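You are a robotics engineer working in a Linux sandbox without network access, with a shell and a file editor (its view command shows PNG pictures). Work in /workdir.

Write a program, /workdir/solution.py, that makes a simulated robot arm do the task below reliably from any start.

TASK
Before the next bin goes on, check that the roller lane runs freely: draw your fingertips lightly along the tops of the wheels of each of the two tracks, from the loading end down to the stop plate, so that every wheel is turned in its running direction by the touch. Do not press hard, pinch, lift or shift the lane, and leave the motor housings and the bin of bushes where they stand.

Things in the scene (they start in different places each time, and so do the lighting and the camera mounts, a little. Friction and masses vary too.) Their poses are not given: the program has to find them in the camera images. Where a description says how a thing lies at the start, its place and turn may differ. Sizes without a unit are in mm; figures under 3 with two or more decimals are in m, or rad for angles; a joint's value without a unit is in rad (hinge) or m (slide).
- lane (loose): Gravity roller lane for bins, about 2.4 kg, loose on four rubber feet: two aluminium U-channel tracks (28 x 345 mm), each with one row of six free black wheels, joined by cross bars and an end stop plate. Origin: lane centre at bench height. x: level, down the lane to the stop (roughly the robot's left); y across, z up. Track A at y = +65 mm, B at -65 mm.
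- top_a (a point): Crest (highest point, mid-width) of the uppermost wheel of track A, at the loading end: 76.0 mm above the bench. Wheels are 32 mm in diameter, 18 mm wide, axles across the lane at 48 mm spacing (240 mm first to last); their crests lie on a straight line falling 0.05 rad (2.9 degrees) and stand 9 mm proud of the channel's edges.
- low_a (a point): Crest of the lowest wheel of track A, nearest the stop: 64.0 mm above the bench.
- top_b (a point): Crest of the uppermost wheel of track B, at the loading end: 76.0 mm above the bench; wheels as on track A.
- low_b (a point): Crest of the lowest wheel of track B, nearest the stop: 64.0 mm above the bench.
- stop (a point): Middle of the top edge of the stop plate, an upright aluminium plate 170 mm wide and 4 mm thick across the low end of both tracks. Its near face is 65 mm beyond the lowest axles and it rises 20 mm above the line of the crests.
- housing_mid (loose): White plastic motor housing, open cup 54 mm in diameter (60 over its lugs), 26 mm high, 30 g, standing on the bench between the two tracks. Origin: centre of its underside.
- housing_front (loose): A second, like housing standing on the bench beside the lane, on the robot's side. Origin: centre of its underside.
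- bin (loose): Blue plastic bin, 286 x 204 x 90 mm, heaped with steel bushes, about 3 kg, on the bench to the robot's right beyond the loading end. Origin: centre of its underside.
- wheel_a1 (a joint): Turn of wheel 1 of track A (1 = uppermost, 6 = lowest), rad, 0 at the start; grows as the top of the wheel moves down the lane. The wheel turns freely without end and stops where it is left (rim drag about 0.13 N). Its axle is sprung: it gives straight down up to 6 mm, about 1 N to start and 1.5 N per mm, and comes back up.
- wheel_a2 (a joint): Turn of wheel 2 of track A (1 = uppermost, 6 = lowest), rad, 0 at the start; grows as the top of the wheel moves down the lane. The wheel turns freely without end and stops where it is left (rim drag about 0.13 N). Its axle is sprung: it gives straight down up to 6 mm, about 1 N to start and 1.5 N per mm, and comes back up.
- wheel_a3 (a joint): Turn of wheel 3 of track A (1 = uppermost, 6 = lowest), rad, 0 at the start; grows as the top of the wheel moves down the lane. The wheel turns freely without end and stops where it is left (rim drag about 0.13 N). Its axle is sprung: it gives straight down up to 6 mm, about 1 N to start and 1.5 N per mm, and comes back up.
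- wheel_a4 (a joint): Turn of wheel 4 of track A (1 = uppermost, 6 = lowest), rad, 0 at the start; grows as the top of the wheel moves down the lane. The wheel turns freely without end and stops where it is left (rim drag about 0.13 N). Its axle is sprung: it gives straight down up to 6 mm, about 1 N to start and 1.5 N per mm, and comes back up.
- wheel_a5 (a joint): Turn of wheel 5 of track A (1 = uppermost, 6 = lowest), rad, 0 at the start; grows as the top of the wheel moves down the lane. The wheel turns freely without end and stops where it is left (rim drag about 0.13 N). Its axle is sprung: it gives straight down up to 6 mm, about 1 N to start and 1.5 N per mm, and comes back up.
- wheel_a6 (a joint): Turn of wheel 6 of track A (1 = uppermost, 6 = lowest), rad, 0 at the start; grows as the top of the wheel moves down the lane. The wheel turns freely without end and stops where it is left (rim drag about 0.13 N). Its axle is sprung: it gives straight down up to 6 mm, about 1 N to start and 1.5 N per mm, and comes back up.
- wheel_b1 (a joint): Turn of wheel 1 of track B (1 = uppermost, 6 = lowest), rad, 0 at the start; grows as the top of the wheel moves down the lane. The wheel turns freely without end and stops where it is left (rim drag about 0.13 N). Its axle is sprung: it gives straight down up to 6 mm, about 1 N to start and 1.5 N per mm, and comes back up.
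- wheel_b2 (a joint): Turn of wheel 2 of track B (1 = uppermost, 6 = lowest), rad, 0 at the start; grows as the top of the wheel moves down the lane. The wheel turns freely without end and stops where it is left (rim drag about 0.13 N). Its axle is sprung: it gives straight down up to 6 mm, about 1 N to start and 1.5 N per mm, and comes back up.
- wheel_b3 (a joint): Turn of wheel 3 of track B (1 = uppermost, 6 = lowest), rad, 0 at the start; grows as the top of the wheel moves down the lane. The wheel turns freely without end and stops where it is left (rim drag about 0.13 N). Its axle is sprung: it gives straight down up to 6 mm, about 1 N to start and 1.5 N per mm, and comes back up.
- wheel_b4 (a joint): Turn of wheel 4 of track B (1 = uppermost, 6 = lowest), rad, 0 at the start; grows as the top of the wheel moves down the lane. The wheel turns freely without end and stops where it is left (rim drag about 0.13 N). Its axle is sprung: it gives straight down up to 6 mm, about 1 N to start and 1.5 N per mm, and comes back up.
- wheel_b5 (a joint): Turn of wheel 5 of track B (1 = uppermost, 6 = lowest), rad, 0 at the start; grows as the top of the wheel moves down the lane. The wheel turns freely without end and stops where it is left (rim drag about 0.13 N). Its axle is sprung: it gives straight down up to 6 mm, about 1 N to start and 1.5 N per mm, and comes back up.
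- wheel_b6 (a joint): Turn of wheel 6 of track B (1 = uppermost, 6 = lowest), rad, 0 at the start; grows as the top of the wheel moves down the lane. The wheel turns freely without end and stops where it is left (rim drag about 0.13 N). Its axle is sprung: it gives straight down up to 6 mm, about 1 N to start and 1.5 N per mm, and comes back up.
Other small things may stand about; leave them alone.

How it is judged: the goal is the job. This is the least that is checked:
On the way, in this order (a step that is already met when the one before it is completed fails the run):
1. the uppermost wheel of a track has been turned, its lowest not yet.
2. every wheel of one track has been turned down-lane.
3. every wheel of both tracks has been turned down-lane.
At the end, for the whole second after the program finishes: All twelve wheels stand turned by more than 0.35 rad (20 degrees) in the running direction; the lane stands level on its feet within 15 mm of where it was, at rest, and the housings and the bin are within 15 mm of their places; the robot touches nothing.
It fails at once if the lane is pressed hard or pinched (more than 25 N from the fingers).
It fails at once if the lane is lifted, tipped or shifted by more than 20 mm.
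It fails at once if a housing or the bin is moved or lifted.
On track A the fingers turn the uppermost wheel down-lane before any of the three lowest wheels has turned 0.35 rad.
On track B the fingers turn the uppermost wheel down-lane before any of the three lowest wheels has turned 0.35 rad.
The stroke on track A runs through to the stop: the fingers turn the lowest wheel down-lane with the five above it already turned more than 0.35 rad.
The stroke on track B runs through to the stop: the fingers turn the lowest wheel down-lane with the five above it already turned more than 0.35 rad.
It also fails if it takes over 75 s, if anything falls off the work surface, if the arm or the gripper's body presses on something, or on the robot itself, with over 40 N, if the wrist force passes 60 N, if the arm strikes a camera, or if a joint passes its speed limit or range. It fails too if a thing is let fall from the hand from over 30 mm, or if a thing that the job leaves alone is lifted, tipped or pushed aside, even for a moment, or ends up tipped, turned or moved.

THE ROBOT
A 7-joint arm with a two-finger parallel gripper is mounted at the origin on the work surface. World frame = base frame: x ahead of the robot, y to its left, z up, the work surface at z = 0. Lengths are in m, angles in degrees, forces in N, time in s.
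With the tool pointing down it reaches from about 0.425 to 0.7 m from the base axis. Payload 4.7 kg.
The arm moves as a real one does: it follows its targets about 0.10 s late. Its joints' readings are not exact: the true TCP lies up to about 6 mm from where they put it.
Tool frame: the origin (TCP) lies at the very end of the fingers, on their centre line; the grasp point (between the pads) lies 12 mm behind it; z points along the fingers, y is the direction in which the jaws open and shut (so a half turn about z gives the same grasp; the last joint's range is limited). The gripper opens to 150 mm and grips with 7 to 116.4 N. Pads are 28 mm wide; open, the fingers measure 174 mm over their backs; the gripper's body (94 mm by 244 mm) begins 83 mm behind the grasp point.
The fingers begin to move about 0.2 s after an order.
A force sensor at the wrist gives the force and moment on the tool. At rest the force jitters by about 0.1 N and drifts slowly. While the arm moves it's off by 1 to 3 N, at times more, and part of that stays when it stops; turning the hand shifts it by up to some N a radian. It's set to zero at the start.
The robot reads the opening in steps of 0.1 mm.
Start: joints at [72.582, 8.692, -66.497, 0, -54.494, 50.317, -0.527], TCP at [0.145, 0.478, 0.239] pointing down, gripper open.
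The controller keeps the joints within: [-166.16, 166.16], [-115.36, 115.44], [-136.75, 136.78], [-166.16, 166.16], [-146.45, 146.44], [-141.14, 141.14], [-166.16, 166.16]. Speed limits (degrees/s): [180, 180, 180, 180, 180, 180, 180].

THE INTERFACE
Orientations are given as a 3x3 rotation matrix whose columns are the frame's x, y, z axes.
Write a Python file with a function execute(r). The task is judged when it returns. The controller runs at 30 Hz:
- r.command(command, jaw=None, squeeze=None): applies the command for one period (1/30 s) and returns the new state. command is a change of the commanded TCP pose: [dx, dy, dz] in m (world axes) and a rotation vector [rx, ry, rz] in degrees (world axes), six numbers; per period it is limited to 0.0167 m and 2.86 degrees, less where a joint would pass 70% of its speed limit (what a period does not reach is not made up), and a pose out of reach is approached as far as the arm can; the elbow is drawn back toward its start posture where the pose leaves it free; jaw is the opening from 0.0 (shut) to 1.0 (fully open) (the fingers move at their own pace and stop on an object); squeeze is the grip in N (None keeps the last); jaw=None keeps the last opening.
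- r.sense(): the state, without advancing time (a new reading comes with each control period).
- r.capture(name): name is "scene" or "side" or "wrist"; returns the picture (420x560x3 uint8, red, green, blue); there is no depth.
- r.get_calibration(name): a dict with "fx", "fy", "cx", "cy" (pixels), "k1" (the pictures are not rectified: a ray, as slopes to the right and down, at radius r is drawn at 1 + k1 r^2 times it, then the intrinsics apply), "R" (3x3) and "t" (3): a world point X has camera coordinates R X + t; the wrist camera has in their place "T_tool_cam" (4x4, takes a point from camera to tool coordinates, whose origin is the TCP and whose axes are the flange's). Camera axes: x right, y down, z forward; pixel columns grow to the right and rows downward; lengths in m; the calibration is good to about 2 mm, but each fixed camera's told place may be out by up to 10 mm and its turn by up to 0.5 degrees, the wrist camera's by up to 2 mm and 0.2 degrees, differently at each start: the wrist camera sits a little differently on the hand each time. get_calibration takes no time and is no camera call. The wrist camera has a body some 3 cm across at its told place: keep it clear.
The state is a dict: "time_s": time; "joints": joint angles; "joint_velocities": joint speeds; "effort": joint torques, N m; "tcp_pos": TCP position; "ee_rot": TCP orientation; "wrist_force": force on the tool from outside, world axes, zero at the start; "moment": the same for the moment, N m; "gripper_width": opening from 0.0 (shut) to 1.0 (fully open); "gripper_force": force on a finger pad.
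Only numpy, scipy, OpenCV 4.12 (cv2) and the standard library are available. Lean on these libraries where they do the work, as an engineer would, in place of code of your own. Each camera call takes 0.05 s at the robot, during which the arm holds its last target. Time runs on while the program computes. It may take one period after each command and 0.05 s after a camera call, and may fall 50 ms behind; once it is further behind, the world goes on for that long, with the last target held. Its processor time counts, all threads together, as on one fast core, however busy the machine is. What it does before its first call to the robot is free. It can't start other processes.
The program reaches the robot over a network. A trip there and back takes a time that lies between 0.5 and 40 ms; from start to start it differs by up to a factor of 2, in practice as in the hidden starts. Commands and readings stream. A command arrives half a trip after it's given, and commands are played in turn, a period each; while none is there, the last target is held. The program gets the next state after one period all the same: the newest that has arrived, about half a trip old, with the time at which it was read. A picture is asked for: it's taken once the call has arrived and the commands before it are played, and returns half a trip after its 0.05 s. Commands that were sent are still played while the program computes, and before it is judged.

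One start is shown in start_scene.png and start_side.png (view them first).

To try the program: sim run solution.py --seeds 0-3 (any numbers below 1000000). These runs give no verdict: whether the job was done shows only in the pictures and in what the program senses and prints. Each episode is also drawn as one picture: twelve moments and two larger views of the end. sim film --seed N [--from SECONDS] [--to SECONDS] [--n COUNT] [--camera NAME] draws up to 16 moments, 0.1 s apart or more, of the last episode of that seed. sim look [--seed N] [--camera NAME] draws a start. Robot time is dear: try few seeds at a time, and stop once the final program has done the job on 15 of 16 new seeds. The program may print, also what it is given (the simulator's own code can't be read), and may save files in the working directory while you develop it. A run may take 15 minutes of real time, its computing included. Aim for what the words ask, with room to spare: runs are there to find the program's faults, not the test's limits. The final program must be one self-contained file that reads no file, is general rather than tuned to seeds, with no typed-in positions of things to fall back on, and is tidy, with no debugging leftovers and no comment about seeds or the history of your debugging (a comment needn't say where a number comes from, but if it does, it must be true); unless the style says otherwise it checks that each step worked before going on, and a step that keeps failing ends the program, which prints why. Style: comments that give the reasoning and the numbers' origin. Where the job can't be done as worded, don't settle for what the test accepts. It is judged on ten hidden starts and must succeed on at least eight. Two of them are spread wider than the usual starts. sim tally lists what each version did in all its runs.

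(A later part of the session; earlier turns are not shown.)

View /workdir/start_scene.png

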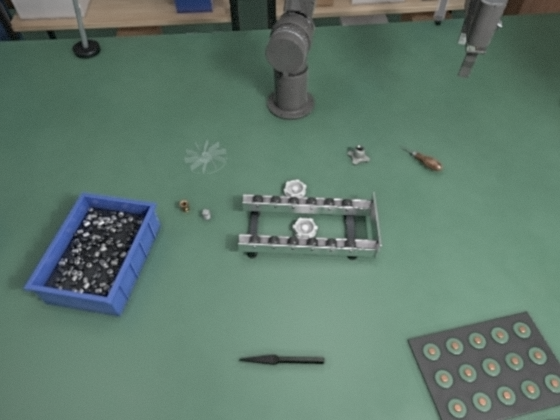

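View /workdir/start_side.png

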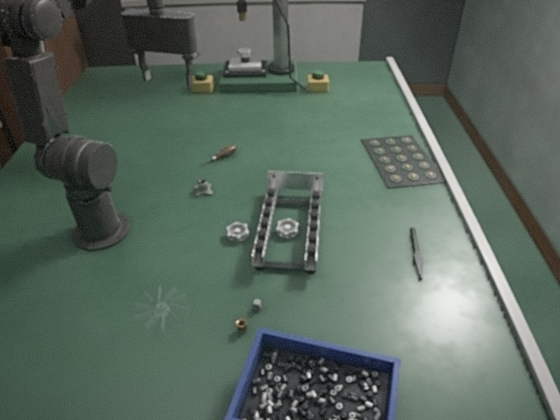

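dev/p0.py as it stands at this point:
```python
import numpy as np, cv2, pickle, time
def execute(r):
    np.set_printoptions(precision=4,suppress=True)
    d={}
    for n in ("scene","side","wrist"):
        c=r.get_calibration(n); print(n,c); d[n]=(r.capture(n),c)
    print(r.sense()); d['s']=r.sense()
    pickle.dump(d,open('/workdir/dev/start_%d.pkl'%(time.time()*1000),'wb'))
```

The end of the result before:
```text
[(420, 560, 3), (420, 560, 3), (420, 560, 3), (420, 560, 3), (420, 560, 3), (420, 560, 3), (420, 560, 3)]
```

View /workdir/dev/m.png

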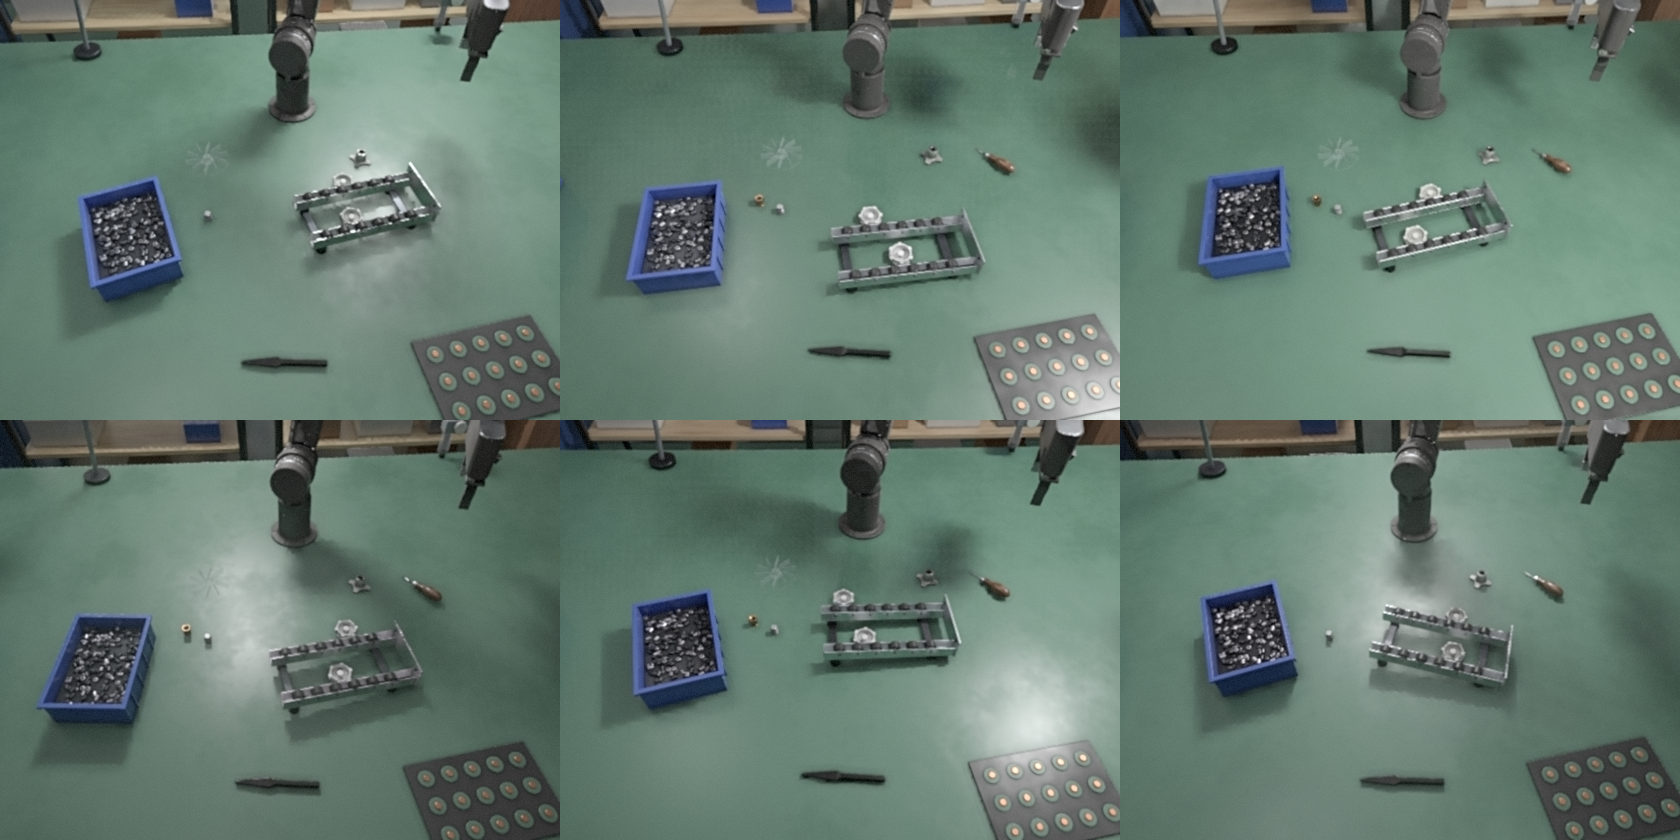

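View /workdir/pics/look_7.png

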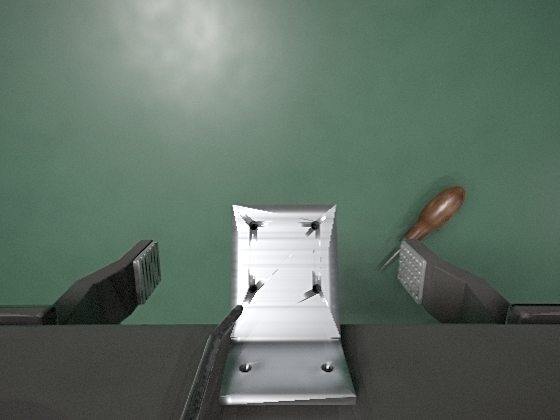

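```bash
cd /workdir; cat > dev/p1.py <<'E'
import numpy as np, cv2, pickle, time
from scipy.spatial.transform import Rotation as Ro
def execute(r):
    np.set_printoptions(precision=4,suppress=True,linewidth=200)
    d={}
    for n in ("scene","side"):
        d[n]=(r.capture(n),r.get_calibration(n))
    s=r.sense(); P=[s['tcp_pos'].copy(),Ro.from_matrix(s['ee_rot'])]; log=[]
    def move(p,R,T):
        n=int(T*30); dp=np.array(p)-P[0]; dr=(R*P[1].inv()).as_rotvec(degrees=True)
        u=np.linspace(0,1,n+1); u=np.diff(u**3*(10-15*u+6*u*u))
        for k in list(u)+[0]*15: log.append(r.command(np.r_[dp*k,dr*k],jaw=0.0,squeeze=10))
        P[0]=np.array(p);P[1]=R; s=r.sense()
        print(p,s['tcp_pos'],(Ro.from_matrix(s['ee_rot'])*R.inv()).as_rotvec(degrees=True),s['joints'],s['wrist_force'])
    D=Ro.from_matrix(np.diag([-1.,1,-1])); d['w']=[]
    for p,T in (([.47,0,.26],4),([.47,0,.18],1.5),([.47,0,.12],1.5),([.40,0,.12],1.5),([.36,0,.12],1.5),([.7,0,.12],3),([.75,0,.12],1.5)):
        move(p,D,T); d['w'].append((r.capture('wrist'),r.get_calibration('wrist'),r.sense(),r.capture('scene'),r.capture('side')))
    d['log']=log
    pickle.dump(d,open('/workdir/dev/p1.pkl','wb'))
E
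sim run dev/p1.py --seeds 0; python3 -c "
import cv2,numpy as np,pickle
d=pickle.load(open('dev/p1.pkl','rb'));I=[w[0] for w in d['w'][:4]]+[d['w'][5][3],d['w'][5][4]]
cv2.imwrite('dev/m.png',np.vstack([np.hstack(I[:3]),np.hstack(I[3:6])])[...,::-1])"
```

View /workdir/dev/m.png

```text
seed 0: ran (21.41 s)
  peaks (forces smoothed over 0.04 s; joint_speed as a share of its limit): {'wrist_N': 1.89, 'joint_speed': 0.22}
  printed:
    [0.47, 0, 0.26] [0.4726 0.0025 0.2638] [-0.3051 -0.876  -0.0438] [  0.0491   3.8873 -68.0535  -0.3205 -56.5522  50.6312  -0.0041] [ 1.0525 -1.1279 -0.3065]
    [0.47, 0, 0.18] [0.4728 0.0029 0.184 ] [-0.2565 -0.9245 -0.0289] [  0.0454   3.2801 -79.3086  -0.2591 -54.511   41.976    0.043 ] [ 0.886  -0.92    0.0763]
    [0.47, 0, 0.12] [0.4728 0.0027 0.1238] [-0.2583 -0.9123 -0.06  ] [  0.0118   4.2579 -86.4257  -0.2591 -52.1284  36.2758   0.077 ] [ 0.8785 -1.3512  0.0154]
    [0.4, 0, 0.12] [0.4025 0.0031 0.1237] [-0.2088 -0.8807 -0.0738] [  0.0159  -6.7488 -96.7111  -0.2096 -55.7002  33.4569   0.0912] [ 0.7542 -1.3911 -0.5298]
    [0.36, 0, 0.12] [0.3625 0.0029 0.1237] [-0.2662 -0.8791 -0.0346] [   0.0605  -13.2854 -102.0422   -0.2674  -57.8353   32.5292    0.0914] [ 0.8546 -1.0804  0.1071]
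    [0.7, 0, 0.12] [0.7027 0.0033 0.1238] [-0.2655 -0.8836  0.0084] [  0.06    42.2523 -39.907   -0.2683 -38.7013  58.256    0.017 ] [ 0.9802 -1.2428 -0.1287]
    [0.75, 0, 0.12] [0.7538 0.0028 0.1247] [-0.2614 -1.0365 -0.0378] [  0.0098  53.6808 -23.8025  -0.2672 -31.5419  69.9383  -0.008 ] [ 0.8388 -1.1839  0.2345]
seed 0 drawn, picture: /workdir/pics/film_2_0.png
1 run
```

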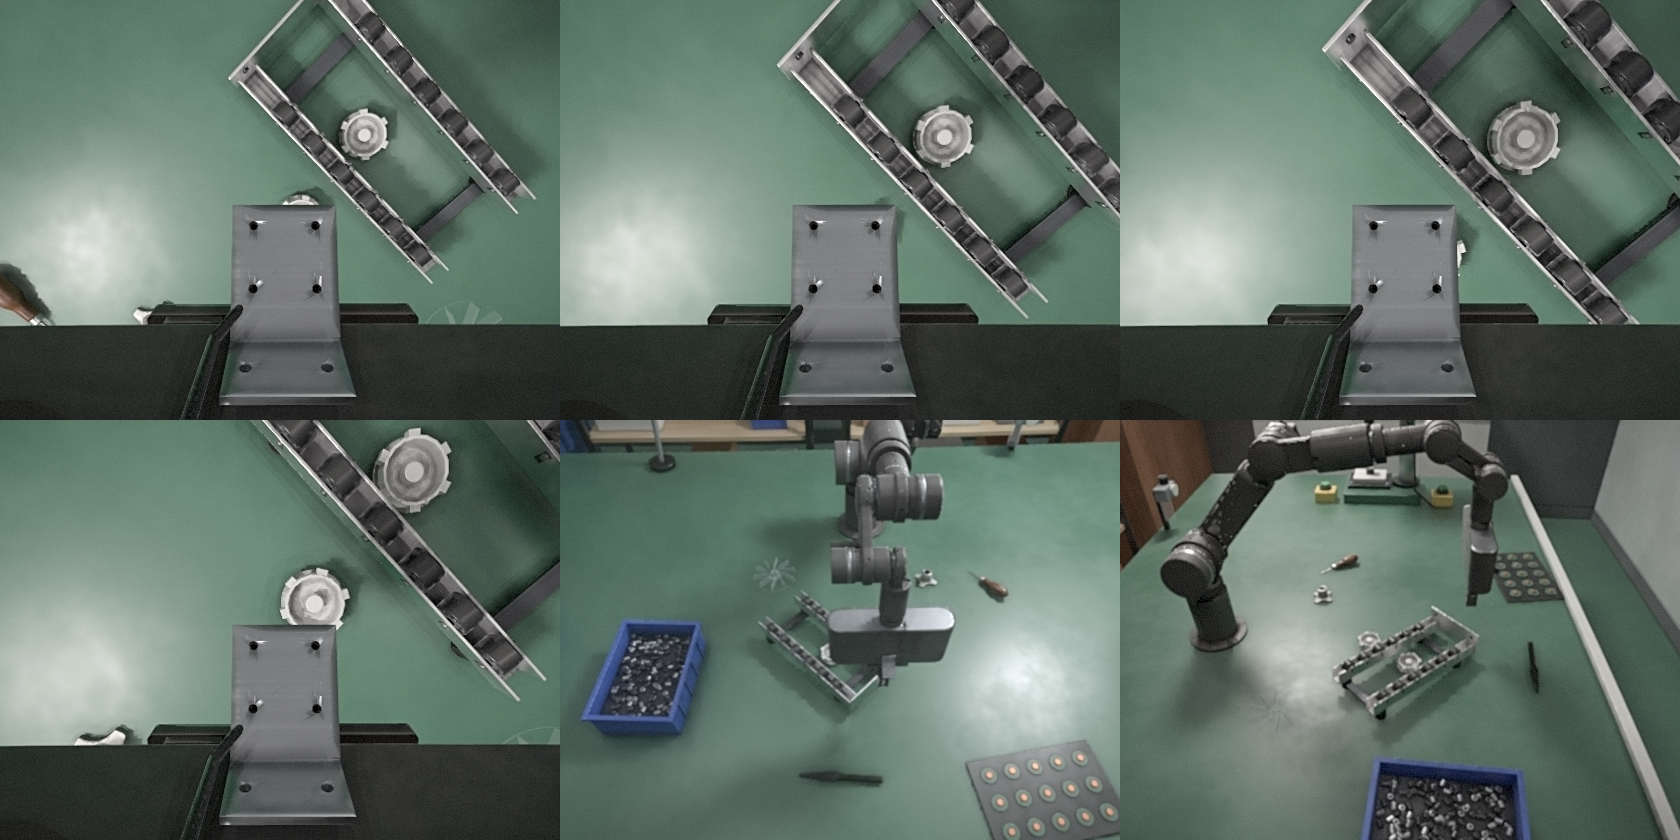

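```bash
cd /workdir; python3 -c "
import cv2,numpy as np,pickle
np.set_printoptions(precision=4,suppress=True,linewidth=200)
d=pickle.load(open('dev/p1.pkl','rb'))
for s in d['log'][:20:2]+d['log'][115:200:4]: print(round(s['time_s'],2),s['tcp_pos'],s['joints'],s['wrist_force'],s['gripper_width'],s['gripper_force'])
a=cv2.resize(d['w'][1][0][:330,200:],None,fx=3,fy=3,interpolation=cv2.INTER_CUBIC)
b=cv2.resize(d['w'][5][3][180:280,275:375],(495,495),interpolation=cv2.INTER_CUBIC)
c=cv2.resize(d['w'][5][4][100:200,305:405],(495,495),interpolation=cv2.INTER_CUBIC)
cv2.imwrite('dev/m.png',np.hstack([a,np.vstack([b,c])])[...,::-1])
import matplotlib"
```

View /workdir/dev/m.png

```text
0.2 [0.1427 0.4755 0.2347] [ 72.5405   9.07   -66.5042   0.2544 -54.79    50.5165  -0.5357] [-0.2457  0.1128 -0.0817] 0.9997999466524407 0.0
0.27 [0.1427 0.4755 0.2347] [ 72.5415   9.0711 -66.502    0.2542 -54.7896  50.5158  -0.5337] [-0.091  -0.1167 -0.0787] 0.9997999466524407 0.0
0.33 [0.1427 0.4755 0.2347] [ 72.5398   9.0704 -66.5013   0.2545 -54.7903  50.5177  -0.5347] [-0.1328 -0.0384 -0.0411] 0.9997999466524407 0.0
0.4 [0.1427 0.4755 0.2347] [ 72.5404   9.0707 -66.5008   0.2551 -54.7886  50.5164  -0.5345] [-0.136  -0.0564  0.0486] 0.9997999466524407 0.0
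0.47 [0.1427 0.4755 0.2348] [ 72.541    9.0696 -66.5009   0.2543 -54.7893  50.5169  -0.5359] [-0.1495 -0.1294  0.0135] 0.9594558548946386 0.0
0.53 [0.1427 0.4755 0.235 ] [ 72.5351   9.0288 -66.5186   0.2573 -54.7926  50.5043  -0.5344] [-0.4824  0.4179 -1.5207] 0.8758335556148307 0.0
0.6 [0.1433 0.4759 0.2367] [ 72.4817   8.8393 -66.5052   0.2567 -54.7901  50.4318  -0.4718] [-0.8564  0.1368 -0.4487] 0.7812083222192584 0.0
0.67 [0.1448 0.4762 0.2391] [ 72.396    8.5665 -66.5053   0.1766 -54.7922  50.3092  -0.4001] [-0.469   0.4998  0.1744] 0.6843825020005334 0.0
0.73 [0.1465 0.4759 0.2409] [ 72.2498   8.2232 -66.6575   0.1177 -54.7845  50.1488  -0.3056] [-0.6134  0.4651  0.5359] 0.5868231528407576 0.0
0.8 [0.1481 0.4738 0.2411] [ 72.0438   7.8626 -67.0336   0.0794 -54.7917  50.0275  -0.1906] [-0.7181  0.6017 -0.4175] 0.4892638036809816 0.0
4.03 [0.4715 0.004  0.2636] [  0.2239   3.7485 -68.2149  -0.3223 -56.6162  50.5689  -0.0481] [ 0.73   -0.7858  0.2912] 0.0029341157642037877 0.0
4.17 [0.4723 0.0029 0.2637] [  0.0933   3.8649 -68.0844  -0.3207 -56.5657  50.6181  -0.0107] [ 1.0227 -1.3119 -0.0791] 0.0029341157642037877 0.0
4.3 [0.4725 0.0027 0.2638] [  0.0645   3.8866 -68.0573  -0.3202 -56.5552  50.6311  -0.0036] [ 1.2158 -0.9593 -0.0858] 0.0029341157642037877 0.0
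4.43 [0.4725 0.0026 0.2638] [  0.0576   3.8884 -68.0536  -0.3199 -56.5534  50.6302  -0.0036] [ 1.0208 -0.8665 -0.2446] 0.0029341157642037877 0.0
4.57 [0.4726 0.0026 0.2638] [  0.0526   3.8876 -68.0528  -0.3213 -56.552   50.6302  -0.0039] [ 1.1735 -0.9863 -0.2135] 0.0029341157642037877 0.0
4.97 [0.4726 0.0025 0.2638] [  0.0457   3.888  -68.0514  -0.3213 -56.5529  50.63    -0.0038] [ 1.0509 -1.0205 -0.307 ] 0.0029341157642037877 0.0
5.11 [0.4726 0.003  0.2638] [  0.0466   3.8884 -68.0528  -0.2604 -56.5526  50.63    -0.0031] [ 0.9198 -0.9787 -0.0683] 0.0029341157642037877 0.0
5.24 [0.4726 0.003  0.2638] [  0.0439   3.8888 -68.0514  -0.2598 -56.5521  50.6301  -0.0031] [ 1.0513 -1.356   0.0534] 0.0029341157642037877 0.0
5.38 [0.4749 0.003  0.2623] [  0.0446   3.8668 -68.3027  -0.2609 -56.4212  50.2029  -0.003 ] [ 1.4669 -0.861   1.8728] 0.0029341157642037877 0.0
5.51 [0.4737 0.003  0.252 ] [  0.0462   3.8828 -69.6253  -0.2589 -56.328   49.3051  -0.0033] [ 0.4023 -1.9328  0.874 ] 0.0029341157642037877 0.0
5.64 [0.4731 0.003  0.2401] [  0.0456   3.7351 -71.3484  -0.2589 -56.1134  48.0702   0.0142] [ 0.004  -1.1333  0.0973] 0.0029341157642037877 0.0
5.78 [0.4728 0.0029 0.2278] [  0.0442   3.4993 -73.2346  -0.2593 -55.8228  46.6594   0.0203] [ 1.0754 -2.0886  0.2302] 0.0029341157642037877 0.0
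5.91 [0.4726 0.0029 0.2149] [  0.0442   3.348  -75.1116  -0.2592 -55.4906  45.2315   0.0253] [ 1.492  -1.8448  0.3428] 0.0029341157642037877 0.0
6.04 [0.4725 0.0029 0.2029] [  0.0462   3.2881 -76.767   -0.2589 -55.1548  43.9544   0.0322] [ 1.6868 -1.2946  0.2369] 0.0029341157642037877 0.0
6.17 [0.4725 0.0029 0.1934] [  0.0452   3.2836 -78.0447  -0.2586 -54.8672  42.9582   0.038 ] [ 0.529  -1.3231  0.7527] 0.0029341157642037877 0.0
6.31 [0.4725 0.0029 0.1873] [  0.0443   3.2831 -78.8523  -0.258  -54.6663  42.3221   0.0401] [ 0.335  -1.4488 -0.4024] 0.0029341157642037877 0.0
6.44 [0.4726 0.0029 0.1846] [  0.0445   3.2823 -79.2175  -0.2593 -54.5656  42.0346   0.0421] [ 0.8273 -1.066  -0.3835] 0.0029341157642037877 0.0
6.58 [0.4728 0.0029 0.1841] [  0.0447   3.2792 -79.288   -0.2585 -54.5314  41.9765   0.0419] [ 0.8532 -1.1191  0.0309] 0.0029341157642037877 0.0
6.71 [0.4728 0.0029 0.1841] [  0.0449   3.2798 -79.2963  -0.2588 -54.5235  41.9774   0.0441] [ 0.9383 -0.9784  0.0594] 0.0029341157642037877 0.0
6.84 [0.4728 0.0029 0.184 ] [  0.0446   3.2801 -79.3043  -0.2586 -54.5164  41.9764   0.0425] [ 0.8941 -0.9747  0.0662] 0.0029341157642037877 0.0
7.25 [0.4728 0.0029 0.184 ] [  0.0444   3.2799 -79.3147  -0.2591 -54.5031  41.9756   0.0429] [ 0.8295 -0.9528 -0.0366] 0.0029341157642037877 0.0
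7.38 [0.4728 0.0029 0.1839] [  0.0442   3.2794 -79.3198  -0.2583 -54.5035  41.9764   0.0413] [ 0.9816 -1.0263  0.1664] 0.0029341157642037877 0.0
Traceback (most recent call last):
  File "<string>", line 10, in <module>
    import matplotlib
ModuleNotFoundError: No module named 'matplotlib'
```

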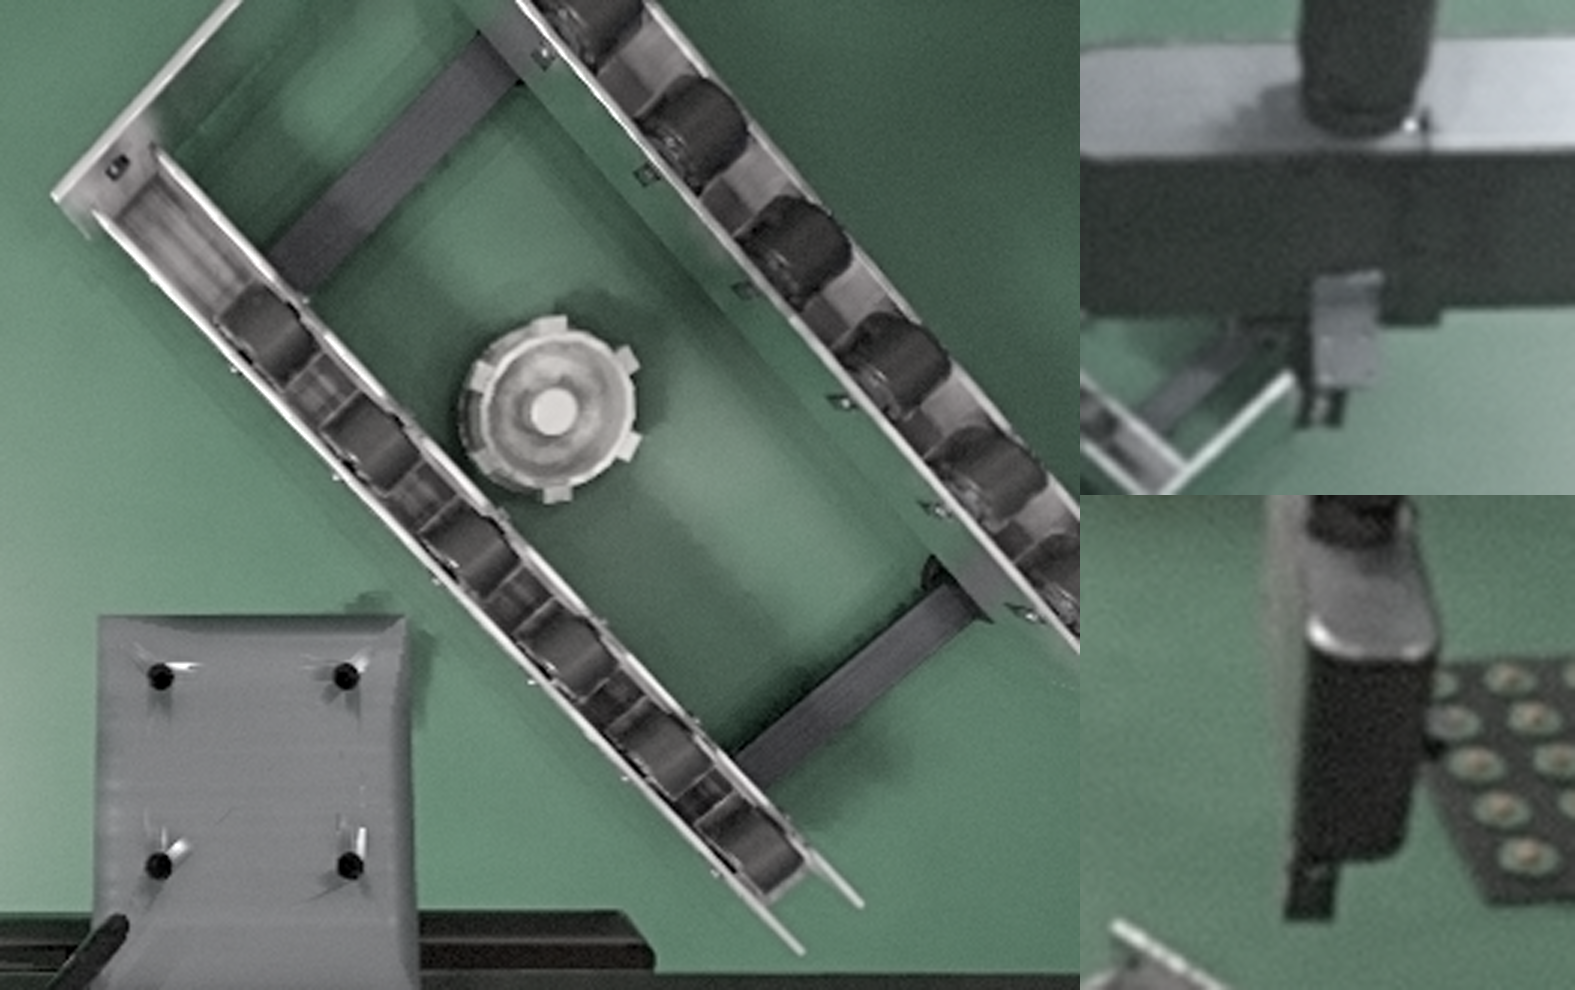

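```bash
cd /workdir; sed -i 's/; print(n,c)//; s/print(r.sense());/print(r.sense()["tcp_pos"]);/' dev/p0.py; sim run dev/p0.py --seeds 1-15 | grep -v -e peaks -e printed; python3 -c "
import cv2,numpy as np,pickle,glob
I=[pickle.load(open(f,'rb'))['scene'][0][80:360,60:500] for f in sorted(glob.glob('dev/start_*'))]
cv2.imwrite('dev/m.png',np.vstack([np.hstack(I[i:i+4]) for i in range(0,16,4)])[...,::-1])"
```

View /workdir/dev/m.png

```text
seed 1: ran (1.57 s)
    [0.1427 0.4755 0.2347]
seed 2: ran (1.57 s)
    [0.1427 0.4755 0.2347]
seed 3: ran (1.56 s)
    [0.1427 0.4755 0.2347]
seed 4: ran (1.57 s)
    [0.1427 0.4755 0.2347]
seed 5: ran (1.54 s)
    [0.1427 0.4755 0.2347]
seed 6: ran (1.57 s)
    [0.1427 0.4755 0.2347]
seed 7: ran (1.56 s)
    [0.1427 0.4755 0.2347]
seed 8: ran (1.54 s)
    [0.1427 0.4755 0.2347]
seed 9: ran (1.57 s)
    [0.1427 0.4755 0.2347]
seed 10: ran (1.53 s)
    [0.1427 0.4755 0.2347]
seed 11: ran (1.55 s)
    [0.1427 0.4755 0.2347]
seed 12: ran (1.56 s)
    [0.1427 0.4755 0.2347]
seed 13: ran (1.57 s)
    [0.1427 0.4755 0.2347]
seed 14: ran (1.57 s)
    [0.1427 0.4755 0.2347]
seed 15: ran (1.52 s)
    [0.1427 0.4755 0.2347]
15 run
```

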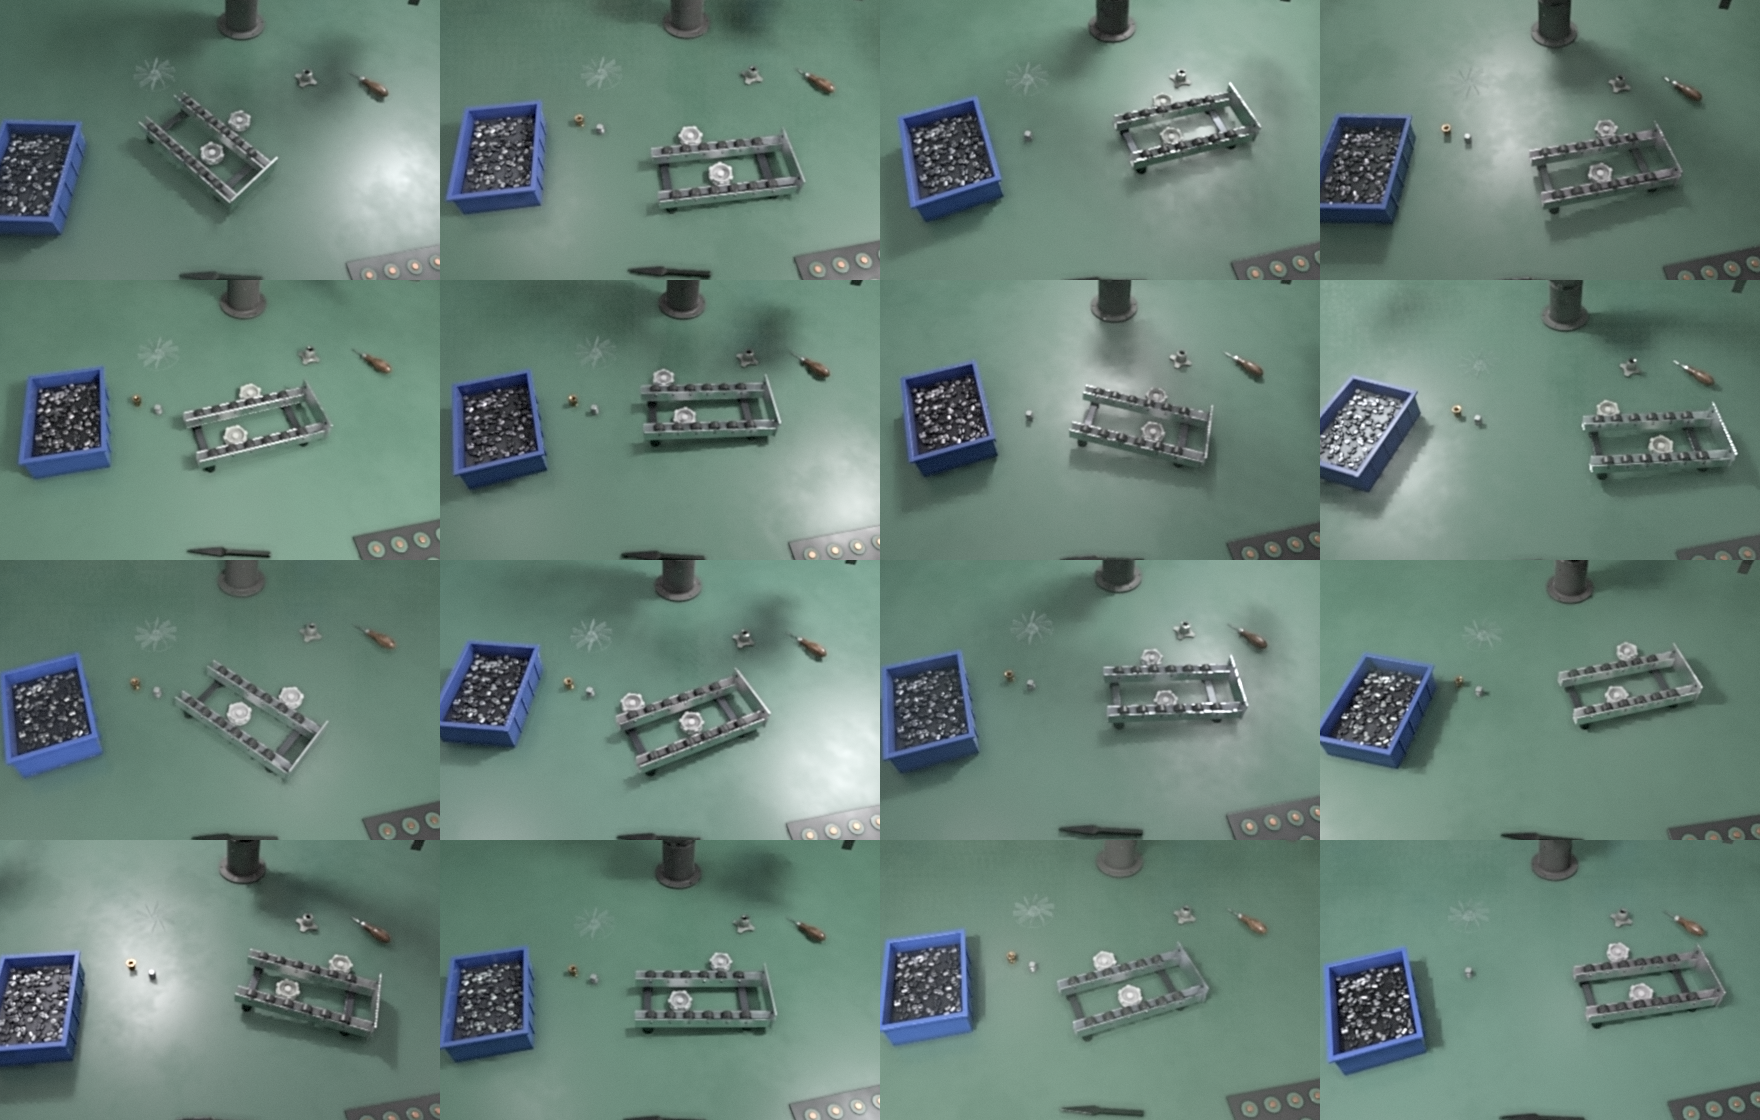

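```bash
cd /workdir; cat > dev/vis.py <<'E'
import cv2
import numpy as np
from scipy.ndimage import map_coordinates
from scipy.optimize import least_squares
from scipy.spatial.transform import Rotation

# The lane, from the task's description (m). The lane frame used here has its
# origin on the bench under the middle of the twelve wheels, x down the lane.
PITCH = 0.048
WHEEL_X = PITCH * (np.arange(6) - 2.5)
WHEEL_RADIUS, WHEEL_WIDTH = 0.016, 0.018
TRACK_Y = {"A": 0.065, "B": -0.065}
MID_CREST, SLOPE = 0.070, 0.05          # the crests fall from 76 to 64 mm
STOP_X = WHEEL_X[-1] + 0.065            # near face of the stop plate
STOP_THICK, STOP_WIDTH, STOP_RISE = 0.004, 0.170, 0.020
TRACK_START = STOP_X - 0.345
RIM_DROP = 0.009                        # channel edges below the crests
RIM_Y = 0.013                           # middle of a thin wall of the 28 mm channel


class Failure(Exception):
    """A step did not work; the message says why."""


def on_crests(x, y, above=0.0):
    """Lane-frame point at a given height above the plane of the crests."""
    return np.array([x, y, MID_CREST - SLOPE * x + above])


def to_world(lane, points):
    """Lane-frame points in the world, for a lane pose (x, y, z, yaw)."""
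    return Rotation.from_euler("z", lane[3]).apply(points) + lane[:3]


# The five bare aluminium edges that show from above as thin bright lines.
RIMS = [np.array([on_crests(x, y + side, -RIM_DROP) for x in (TRACK_START, STOP_X)])
        for y in TRACK_Y.values() for side in (-RIM_Y, RIM_Y)]
STOP_EDGE = np.array([on_crests(STOP_X + STOP_THICK / 2, y, STOP_RISE)
                      for y in (-STOP_WIDTH / 2, STOP_WIDTH / 2)])


class View:
    """One picture, as log brightness, with the camera that took it."""

    def __init__(self, r, name):
        grey = cv2.cvtColor(r.capture(name), cv2.COLOR_RGB2GRAY)
        # In the logarithm a contrast does not depend on the light's strength.
        self.image = np.log(grey.astype(np.float32) + 10)
        cal = r.get_calibration(name)
        self.K = np.array([[cal["fx"], 0, cal["cx"]], [0, cal["fy"], cal["cy"]], [0, 0, 1]])
        self.distortion = np.array([cal["k1"], 0, 0, 0])
        if name == "wrist":
            state, mount = r.sense(), np.asarray(cal["T_tool_cam"])
            self.R = (state["ee_rot"] @ mount[:3, :3]).T
            self.t = -self.R @ (state["tcp_pos"] + state["ee_rot"] @ mount[:3, 3])
        else:
            self.R, self.t = np.asarray(cal["R"]), np.asarray(cal["t"])

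    def project(self, points):
        in_camera = points @ self.R.T + self.t
        return cv2.projectPoints(in_camera, np.zeros(3), np.zeros(3), self.K, self.distortion)[0][:, 0]

    def plan(self, corner, column_step, row_step, size):
        """The picture resampled on a regular grid lying in a plane of the world."""
        grid_to_ray = np.column_stack([self.R @ column_step, self.R @ row_step, self.R @ corner + self.t])
        maps = cv2.initUndistortRectifyMap(self.K, self.distortion, np.linalg.inv(grid_to_ray),
                                           np.eye(3), size, cv2.CV_32FC1)
        return cv2.remap(self.image, *maps, cv2.INTER_LINEAR, borderMode=cv2.BORDER_REPLICATE)


def lane_template(cell):
    """The lane from above, centred on its origin: bright edges, dark wheels."""
    fine = cell / 8
    half = int(0.22 / cell)             # holds the stop's corners at any yaw
    x, y = np.meshgrid(*2 * [(np.arange(8 * (2 * half + 1)) - 8 * half - 3.5) * fine], sparse=True)
    across = abs(abs(y) - TRACK_Y["A"])
    rims = (abs(across - RIM_Y) < 0.002) & (x > TRACK_START) & (x < STOP_X)
    stop = (abs(x - STOP_EDGE[0, 0]) < 0.003) & (abs(y) < STOP_WIDTH / 2)
    wheels = (across < WHEEL_WIDTH / 2) & (abs(x[..., None] - WHEEL_X).min(-1) < WHEEL_RADIUS-0.002)
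    drawing = (rims | stop).astype(np.float32) - wheels
    return cv2.resize(drawing, None, fx=1 / 8, fy=1 / 8, interpolation=cv2.INTER_AREA)


def search_lane(view):
    cell=0.004
    corner=np.array([0.1,-0.55,MID_CREST-0.006])
    plan=view.plan(corner,[cell,0,0],[0,cell,0],(225,275))
    def hp(a): return cv2.GaussianBlur(a,(0,0),0.7)-cv2.GaussianBlur(a,(0,0),4)
    plan=np.clip(hp(plan),-.3,.3)
    T=hp(lane_template(cell)); h=len(T)//2
    out=[]
    for yaw in np.arange(10,171,2.5):
        t=cv2.warpAffine(T,cv2.getRotationMatrix2D((h,h),-yaw,1),T.shape)
        _,s,_,at=cv2.minMaxLoc(cv2.matchTemplate(plan,t,cv2.TM_CCORR))
        out.append((s/abs(T).sum(),*(corner[:2]+cell*(np.array(at)+h)),0,np.radians(yaw)))
    return np.array(out)
E
cat > dev/t1.py <<'E'
from vis import *
import glob,pickle,time
np.set_printoptions(precision=3,suppress=True,linewidth=200)
class F:
    def __init__(s,d): s.d=d
    def capture(s,n): return s.d[n][0]
    def get_calibration(s,n): return s.d[n][1]
    def sense(s): return s.d['s']
if __name__=='__main__':
  I=[]
  for f in sorted(glob.glob('start_*')):
    d=pickle.load(open(f,'rb'))
    for n in ('side','scene'):
        v=View(F(d),n); t=time.process_time(); o=search_lane(v); t=time.process_time()-t;b=o[o[:,0].argmax()]
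        print(n,b,'2nd %.3f t %.2f'%(o[abs(o[:,4]-b[4])>.2,0].max(),t),end=' | ')
    print()
    im=d['scene'][0].copy()
    for p in v.project(to_world(b[1:],np.array([on_crests(x,y) for x in WHEEL_X for y in TRACK_Y.values()]+list(STOP_EDGE)))): cv2.circle(im,tuple(np.round(p).astype(int)),1,(255,0,0),-1)
    I.append(im[130:330,180:480])
  cv2.imwrite('m.png',np.vstack([np.hstack(I[i:i+4]) for i in range(0,16,4)])[...,::-1])
E
cd dev; python3 t1.py
```

View /workdir/dev/m.png

```text
side [ 0.116  0.524 -0.15   0.     0.742] 2nd 0.039 t 0.07 | scene [ 0.112  0.52  -0.142  0.     0.742] 2nd 0.036 t 0.06 | 
side [0.164 0.648 0.026 0.    1.702] 2nd 0.049 t 0.05 | scene [0.109 0.64  0.038 0.    1.658] 2nd 0.039 t 0.06 | 
side [0.119 0.5   0.102 0.    1.789] 2nd 0.040 t 0.06 | scene [0.106 0.496 0.174 0.    1.745] 2nd 0.048 t 0.05 | 
side [0.104 0.6   0.042 0.    1.745] 2nd 0.036 t 0.05 | scene [0.103 0.596 0.066 0.    1.702] 2nd 0.035 t 0.05 | 
side [ 0.138  0.568 -0.054  0.     1.833] 2nd 0.041 t 0.05 | scene [ 0.144  0.564 -0.03   0.     1.789] 2nd 0.042 t 0.05 | 
side [0.143 0.492 0.006 0.    1.614] 2nd 0.035 t 0.05 | scene [0.117 0.496 0.058 0.    1.571] 2nd 0.046 t 0.05 | 
side [ 0.12   0.532 -0.002  0.     1.222] 2nd 0.040 t 0.05 | scene [0.129 0.54  0.014 0.    1.222] 2nd 0.046 t 0.05 | 
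side [0.089 0.576 0.138 0.    1.614] 2nd 0.027 t 0.05 | scene [0.078 0.596 0.17  0.    1.571] 2nd 0.034 t 0.06 | 
side [ 0.137  0.564 -0.054  0.     0.785] 2nd 0.041 t 0.05 | scene [ 0.116  0.568 -0.046  0.     0.785] 2nd 0.033 t 0.05 | 
side [ 0.145  0.596 -0.03   0.     2.007] 2nd 0.036 t 0.05 | scene [ 0.112  0.6   -0.022  0.     1.92 ] 2nd 0.044 t 0.05 | 
side [0.106 0.524 0.09  0.    1.571] 2nd 0.026 t 0.05 | scene [0.122 0.536 0.094 0.    1.571] 2nd 0.038 t 0.05 | 
side [0.09  0.464 0.102 0.    1.876] 2nd 0.047 t 0.05 | scene [0.11  0.488 0.118 0.    1.789] 2nd 0.047 t 0.05 | 
side [0.072 0.54  0.106 0.    1.265] 2nd 0.041 t 0.05 | scene [0.107 0.544 0.118 0.    1.222] 2nd 0.037 t 0.05 | 
side [ 0.146  0.564 -0.01   0.     1.527] 2nd 0.041 t 0.05 | scene [0.113 0.572 0.002 0.    1.484] 2nd 0.048 t 0.05 | 
side [ 0.07   0.584 -0.062  0.     1.92 ] 2nd 0.047 t 0.06 | scene [ 0.084  0.58  -0.022  0.     1.876] 2nd 0.027 t 0.06 | 
side [0.069 0.536 0.106 0.    1.702] 2nd 0.044 t 0.05 | scene [0.106 0.564 0.174 0.    1.658] 2nd 0.042 t 0.05 |
```

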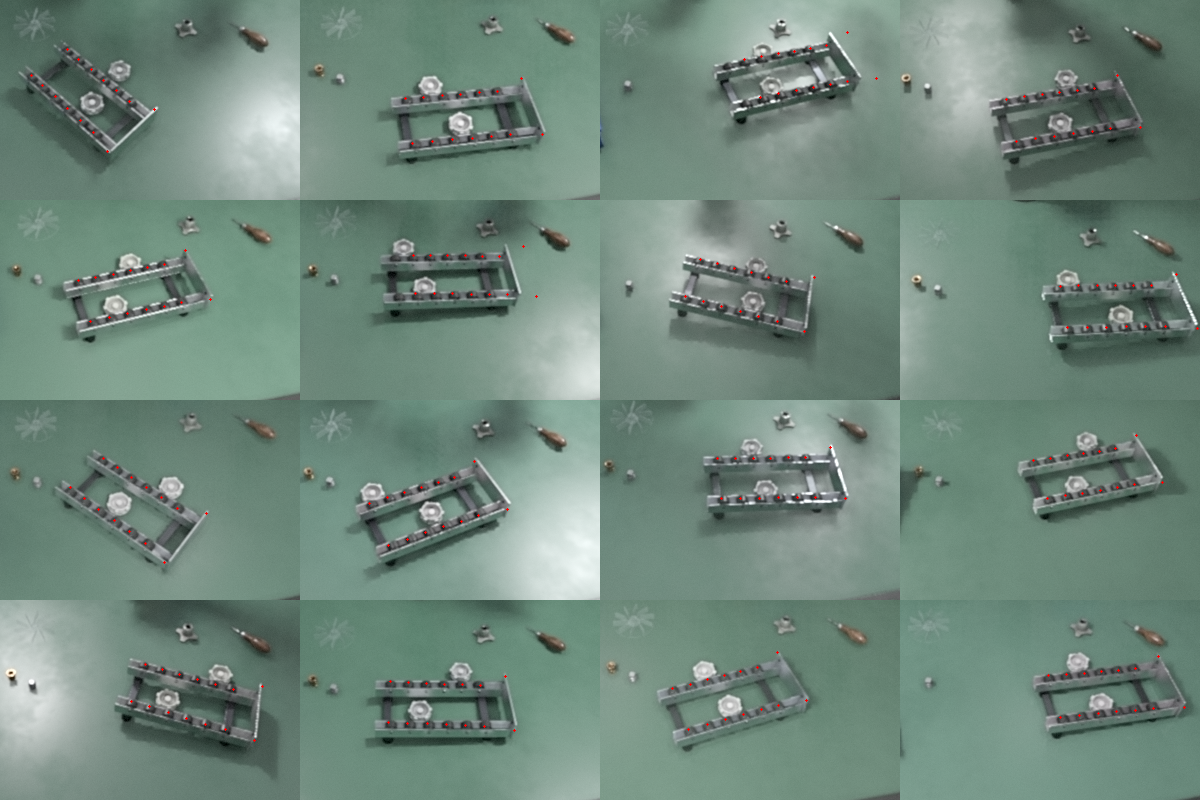

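```bash
cd /workdir/dev; python3 - <<'E'
s=open('vis.py').read()
s=s[:s.index('def lane_template')]
a=s.index('    def plan(')
s=s[:a]+'''    def plan(self, centre, cell, half):
        """Top view at the crests' mean height: columns along world x, rows along
        y, reaching `half` cells to each side of `centre`."""
        corner = np.append(centre - half * cell, MID_CREST)
        cell_to_ray = np.column_stack([cell * self.R[:, :2], self.R @ corner + self.t])
        maps = cv2.initUndistortRectifyMap(self.K, self.distortion, np.linalg.inv(cell_to_ray),
                                           np.eye(3), (2 * half + 1,) * 2, cv2.CV_32FC1)
        return cv2.remap(self.image, *maps, cv2.INTER_LINEAR, borderMode=cv2.BORDER_REPLICATE)

    def in_plan(self, points):
        """Where world points appear in the top view, parallax included (m)."""
        eye = -self.R.T @ self.t
        rays = points - eye
        return eye[:2] + rays[:, :2] * (MID_CREST - eye[2]) / rays[:, 2:]


def draw_lane(view, lane, cell, half):
    """The lane as the top view would show it: edges +1, wheels -1."""
    zoom = 3                            # drawn larger, as the edges are under a cell wide
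    size = 2 * half + 1
    drawing = np.zeros((zoom * size,) * 2, np.float32)

    def pixels(points):
        cells = (view.in_plan(to_world(lane, points)) - lane[:2]) / cell + half
        return np.int32(zoom * (cells + 0.5))

    cv2.polylines(drawing, [pixels(edge) for edge in EDGES], False, 1, 2)
    cv2.fillPoly(drawing, [pixels(top) for top in WHEEL_TOPS], -1)
    return cv2.resize(drawing, (size, size), interpolation=cv2.INTER_AREA)


def search_lane(view, centre, span, yaws, cell):
    """Best match of the lane within `span` of `centre`: (pose, score)."""
    def detail(image):
        # Glare and shadows on the bench are much broader than a wheel.
        return cv2.GaussianBlur(image, (0, 0), 0.7) - cv2.GaussianBlur(image, (0, 0), WHEEL_RADIUS / cell)

    half, steps = int(0.23 / cell), int(span / cell)    # the stop's corners lie 0.21 m out
    # Clipped, so that a few glints cannot outweigh the pattern as a whole.
    plan = np.clip(detail(view.plan(centre, cell, half + steps)), -0.3, 0.3)
    matches = []
    for yaw in yaws:
        template = detail(draw_lane(view, np.r_[centre, 0, yaw], cell, half))
        _, score, _, at = cv2.minMaxLoc(cv2.matchTemplate(plan, template, cv2.TM_CCORR))
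        matches.append((np.r_[centre + cell * (np.array(at) - steps), 0, yaw], score / abs(template).sum()))
    return max(matches, key=lambda match: match[1])


def fit_edges(view, lane):
    """Refine a lane pose on the five bright edges in a wrist picture.

    Returns the pose and the share of the worst edge that was found within 1.5 mm
    of it. The height is fitted too, or the arm's height error would scale the lane.
    """
    along = np.linspace(0.05, 0.95, 24)[:, None]
    model = np.vstack([a + along * (b - a) for a, b in EDGES])
    normals = np.repeat([[0, 1, 0]] * len(RIMS) + [[1, 0, 0]], len(along), axis=0)
    for reach in (0.010, 0.004):        # under half the 26 mm between a track's two rims
        offsets = np.arange(-reach - 0.004, reach + 0.004, 0.0004)
        probes = model[:, None] + offsets[:, None] * normals[:, None]
        pixels = view.project(to_world(lane, probes.reshape(-1, 3))).reshape(len(model), -1, 2)
        profile = map_coordinates(view.image, [pixels[..., 1], pixels[..., 0]], order=1, mode="nearest")
        profile = gaussian_filter1d(profile, 1.5)
        # A line, unlike a step, is brighter than what lies 4 mm to both its sides.
        ridge = profile[:, 10:-10] - np.maximum(profile[:, :-20], profile[:, 20:])
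        seen = ridge.max(axis=1) > 0.05
        found = pixels[np.arange(len(model)), ridge.argmax(axis=1) + 10]
        pixels_per_m = (pixels[:, -1] - pixels[:, 0]) / np.ptp(offsets)
        to_mm = 1000 * pixels_per_m / (pixels_per_m ** 2).sum(axis=1, keepdims=True)
        fit = least_squares(lambda pose: seen * ((view.project(to_world(pose, model)) - found) * to_mm).sum(axis=1),
                            lane, loss="soft_l1", f_scale=0.5)
        lane = fit.x
    return lane, (seen & (abs(fit.fun) < 1.5)).reshape(len(EDGES), -1).mean(axis=1).min()
'''
s=s.replace('import map_coordinates','import gaussian_filter1d, map_coordinates')
s=s.replace('''

class View''','''EDGES = RIMS + [STOP_EDGE]
# The part of each wheel that stands proud of the channel (a 28 mm chord).
WHEEL_TOPS = [np.array([on_crests(x + 0.014 * i, y + WHEEL_WIDTH / 2 * j, -0.006)
                        for i, j in ((-1, -1), (1, -1), (1, 1), (-1, 1))])
              for y in TRACK_Y.values() for x in WHEEL_X]


class View''')
open('vis.py','w').write(s)
t=open('t1.py').read()
t=t.replace("o=search_lane(v)","o=search_lane(v,np.array([.5625,0]),.35,np.radians(np.arange(10,171,2.5)),.004)").replace("b=o[o[:,0].argmax()]","b=np.r_[o[1],o[0]]").replace("o[abs(o[:,4]-b[4])>.2,0].max()","0")
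open('t1.py','w').write(t)
E
python3 t1.py
cat > mot0.py <<'E'

import pickle,time
def execute(r):
    np.set_printoptions(precision=4,suppress=True,linewidth=200)
    lane,sc=search_lane(View(r,'scene'),np.array([.5625,0]),.35,np.radians(np.arange(10,171,2.5)),.004); print(lane,sc)
    s=r.sense(); P=[s['tcp_pos'].copy(),Rotation.from_matrix(s['ee_rot'])]; log=[]; d={'w':[]}; tag=['']
    def step(p,dr=np.zeros(3)):
        s=r.command(np.r_[p-P[0],dr],jaw=0.0,squeeze=10); P[0]=p; log.append((tag[0],p,s)); return s
    def move(p,R,T,w=10):
        n=int(T*30); dp=np.array(p)-P[0]; dr=(R*P[1].inv()).as_rotvec(degrees=True)
        u=np.linspace(0,1,n+1); u=np.diff(u**3*(10-15*u+6*u*u))
        for k in list(u)+[0]*w: step(P[0]+dp*k,dr*k)
        P[1]=R
    def D(l): return Rotation.from_euler('z',l[3]-np.pi/2)*Rotation.from_matrix(np.diag([-1.,1,-1]))
    def snap(): d['w'].append({'wrist':(r.capture('wrist'),r.get_calibration('wrist')),'s':r.sense(),'lane':lane})
    move(to_world(lane,[0.0,.075,.23]),D(lane),3.5,15)
    s=r.sense(); P[:]=[s['tcp_pos'].copy(),Rotation.from_matrix(s['ee_rot'])]
    v=View(r,'wrist'); snap()
    lane,sc=search_lane(v,lane[:2],.08,lane[3]+np.radians(np.arange(-6,6.1,1.5)),.002); print(lane,sc)
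    lane,sc=fit_edges(v,lane); print(lane,sc)
    move(to_world(lane,[0.012,.07,.16]),D(lane),1.2)
    lane,sc=fit_edges(View(r,'wrist'),lane); print(lane,sc); snap()
    for (n,y),sp in zip(TRACK_Y.items(),(.02,.035)):
        tag[0]=''
        move(to_world(lane,on_crests(-.12,y,.015)),D(lane),1.6,20)
        f0=np.mean([l[2]['wrist_force'][2] for l in log[-8:]]); tag[0]='p'+n
        for i in range(120):
            s=step(P[0]-[0,0,.0002])
            if np.mean([l[2]['wrist_force'][2] for l in log[-3:]])-f0>3.5: break
        for i in range(15): s=step(P[0])
        h=P[0][2]-to_world(lane,on_crests(-.12,y))[2]; print('h',h,s['wrist_force'][2]-f0); tag[0]='s'+n
        for x in np.arange(-.12,.15,sp/30):
            s=step(to_world(lane,on_crests(x,y,h)))
            if np.linalg.norm(s['wrist_force'])>15: break
        for i in range(10): s=step(P[0])
        d['end'+n]=(r.capture('scene'),r.capture('side'),r.capture('wrist'))
        tag[0]=''
        move(P[0]+[0,0,.05],D(lane),.8,0)
    move(to_world(lane,[0.012,.07,.16]),D(lane),1.5); snap(); print(fit_edges(View(r,'wrist'),lane))
    d['log']=log; d['lane']=lane
    pickle.dump(d,open('/workdir/dev/p2.pkl','wb'))
E
cat vis.py mot0.py > p2.py; cd ..; sim run dev/p2.py --seeds 0
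```

```text
side [ 0.134  0.522 -0.148  0.     0.785] 2nd 0.000 t 0.14 | scene [ 0.124  0.522 -0.136  0.     0.785] 2nd 0.000 t 0.14 | 
side [0.164 0.646 0.028 0.    1.702] 2nd 0.000 t 0.15 | scene [0.129 0.638 0.04  0.    1.658] 2nd 0.000 t 0.14 | 
side [0.138 0.502 0.1   0.    1.789] 2nd 0.000 t 0.14 | scene [0.131 0.506 0.124 0.    1.789] 2nd 0.000 t 0.15 | 
side [0.115 0.599 0.044 0.    1.745] 2nd 0.000 t 0.16 | scene [0.127 0.595 0.064 0.    1.745] 2nd 0.000 t 0.16 | 
side [ 0.163  0.567 -0.052  0.     1.833] 2nd 0.000 t 0.14 | scene [ 0.179  0.562 -0.032  0.     1.833] 2nd 0.000 t 0.13 | 
side [0.157 0.494 0.008 0.    1.614] 2nd 0.000 t 0.13 | scene [0.15  0.498 0.012 0.    1.614] 2nd 0.000 t 0.13 | 
side [ 0.135  0.53  -0.004  0.     1.265] 2nd 0.000 t 0.14 | scene [0.137 0.538 0.012 0.    1.265] 2nd 0.000 t 0.13 | 
side [0.089 0.579 0.132 0.    1.614] 2nd 0.000 t 0.13 | scene [0.093 0.599 0.168 0.    1.614] 2nd 0.000 t 0.13 | 
side [ 0.166  0.562 -0.052  0.     0.829] 2nd 0.000 t 0.13 | scene [ 0.136  0.567 -0.044  0.     0.829] 2nd 0.000 t 0.13 | 
side [ 0.167  0.595 -0.028  0.     1.963] 2nd 0.000 t 0.13 | scene [ 0.145  0.595 -0.016  0.     1.963] 2nd 0.000 t 0.13 | 
side [0.11  0.526 0.088 0.    1.571] 2nd 0.000 t 0.13 | scene [0.138 0.534 0.096 0.    1.614] 2nd 0.000 t 0.13 | 
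side [0.106 0.467 0.1   0.    1.833] 2nd 0.000 t 0.13 | scene [0.155 0.486 0.116 0.    1.833] 2nd 0.000 t 0.13 | 
side [0.096 0.538 0.104 0.    1.265] 2nd 0.000 t 0.13 | scene [0.109 0.542 0.12  0.    1.265] 2nd 0.000 t 0.12 | 
side [ 0.157  0.562 -0.012  0.     1.527] 2nd 0.000 t 0.13 | scene [0.152 0.571 0.004 0.    1.527] 2nd 0.000 t 0.13 | 
side [ 0.09   0.587 -0.06   0.     1.876] 2nd 0.000 t 0.12 | scene [ 0.103  0.583 -0.02   0.     1.876] 2nd 0.000 t 0.13 | 
side [0.085 0.538 0.092 0.    1.702] 2nd 0.000 t 0.13 | scene [0.136 0.562 0.176 0.    1.702] 2nd 0.000 t 0.14 | 
seed 0: ran (31.77 s, 0.25 s of it while the program computed)
  peaks (forces smoothed over 0.04 s; joint_speed as a share of its limit): {'wrist_N': 14.52, 'joint_speed': 0.3}
  printed:
    [ 0.5225 -0.136   0.      0.7854] 0.12434829
    [ 0.5265 -0.14    0.      0.7854] 0.13032548
    [ 0.5286 -0.1374 -0.0065  0.7778] 0.9583333333333334
    [ 0.5282 -0.138  -0.0058  0.7773] 0.7083333333333334
    h -0.0014000000000004287 5.026345562192367
    h -0.0016000000000005177 5.270795229098741
    (array([ 0.5283, -0.1379, -0.006 ,  0.7778]), np.float64(0.7083333333333334))
seed 0 drawn, picture: /workdir/pics/film_18_0.png
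1 run
```

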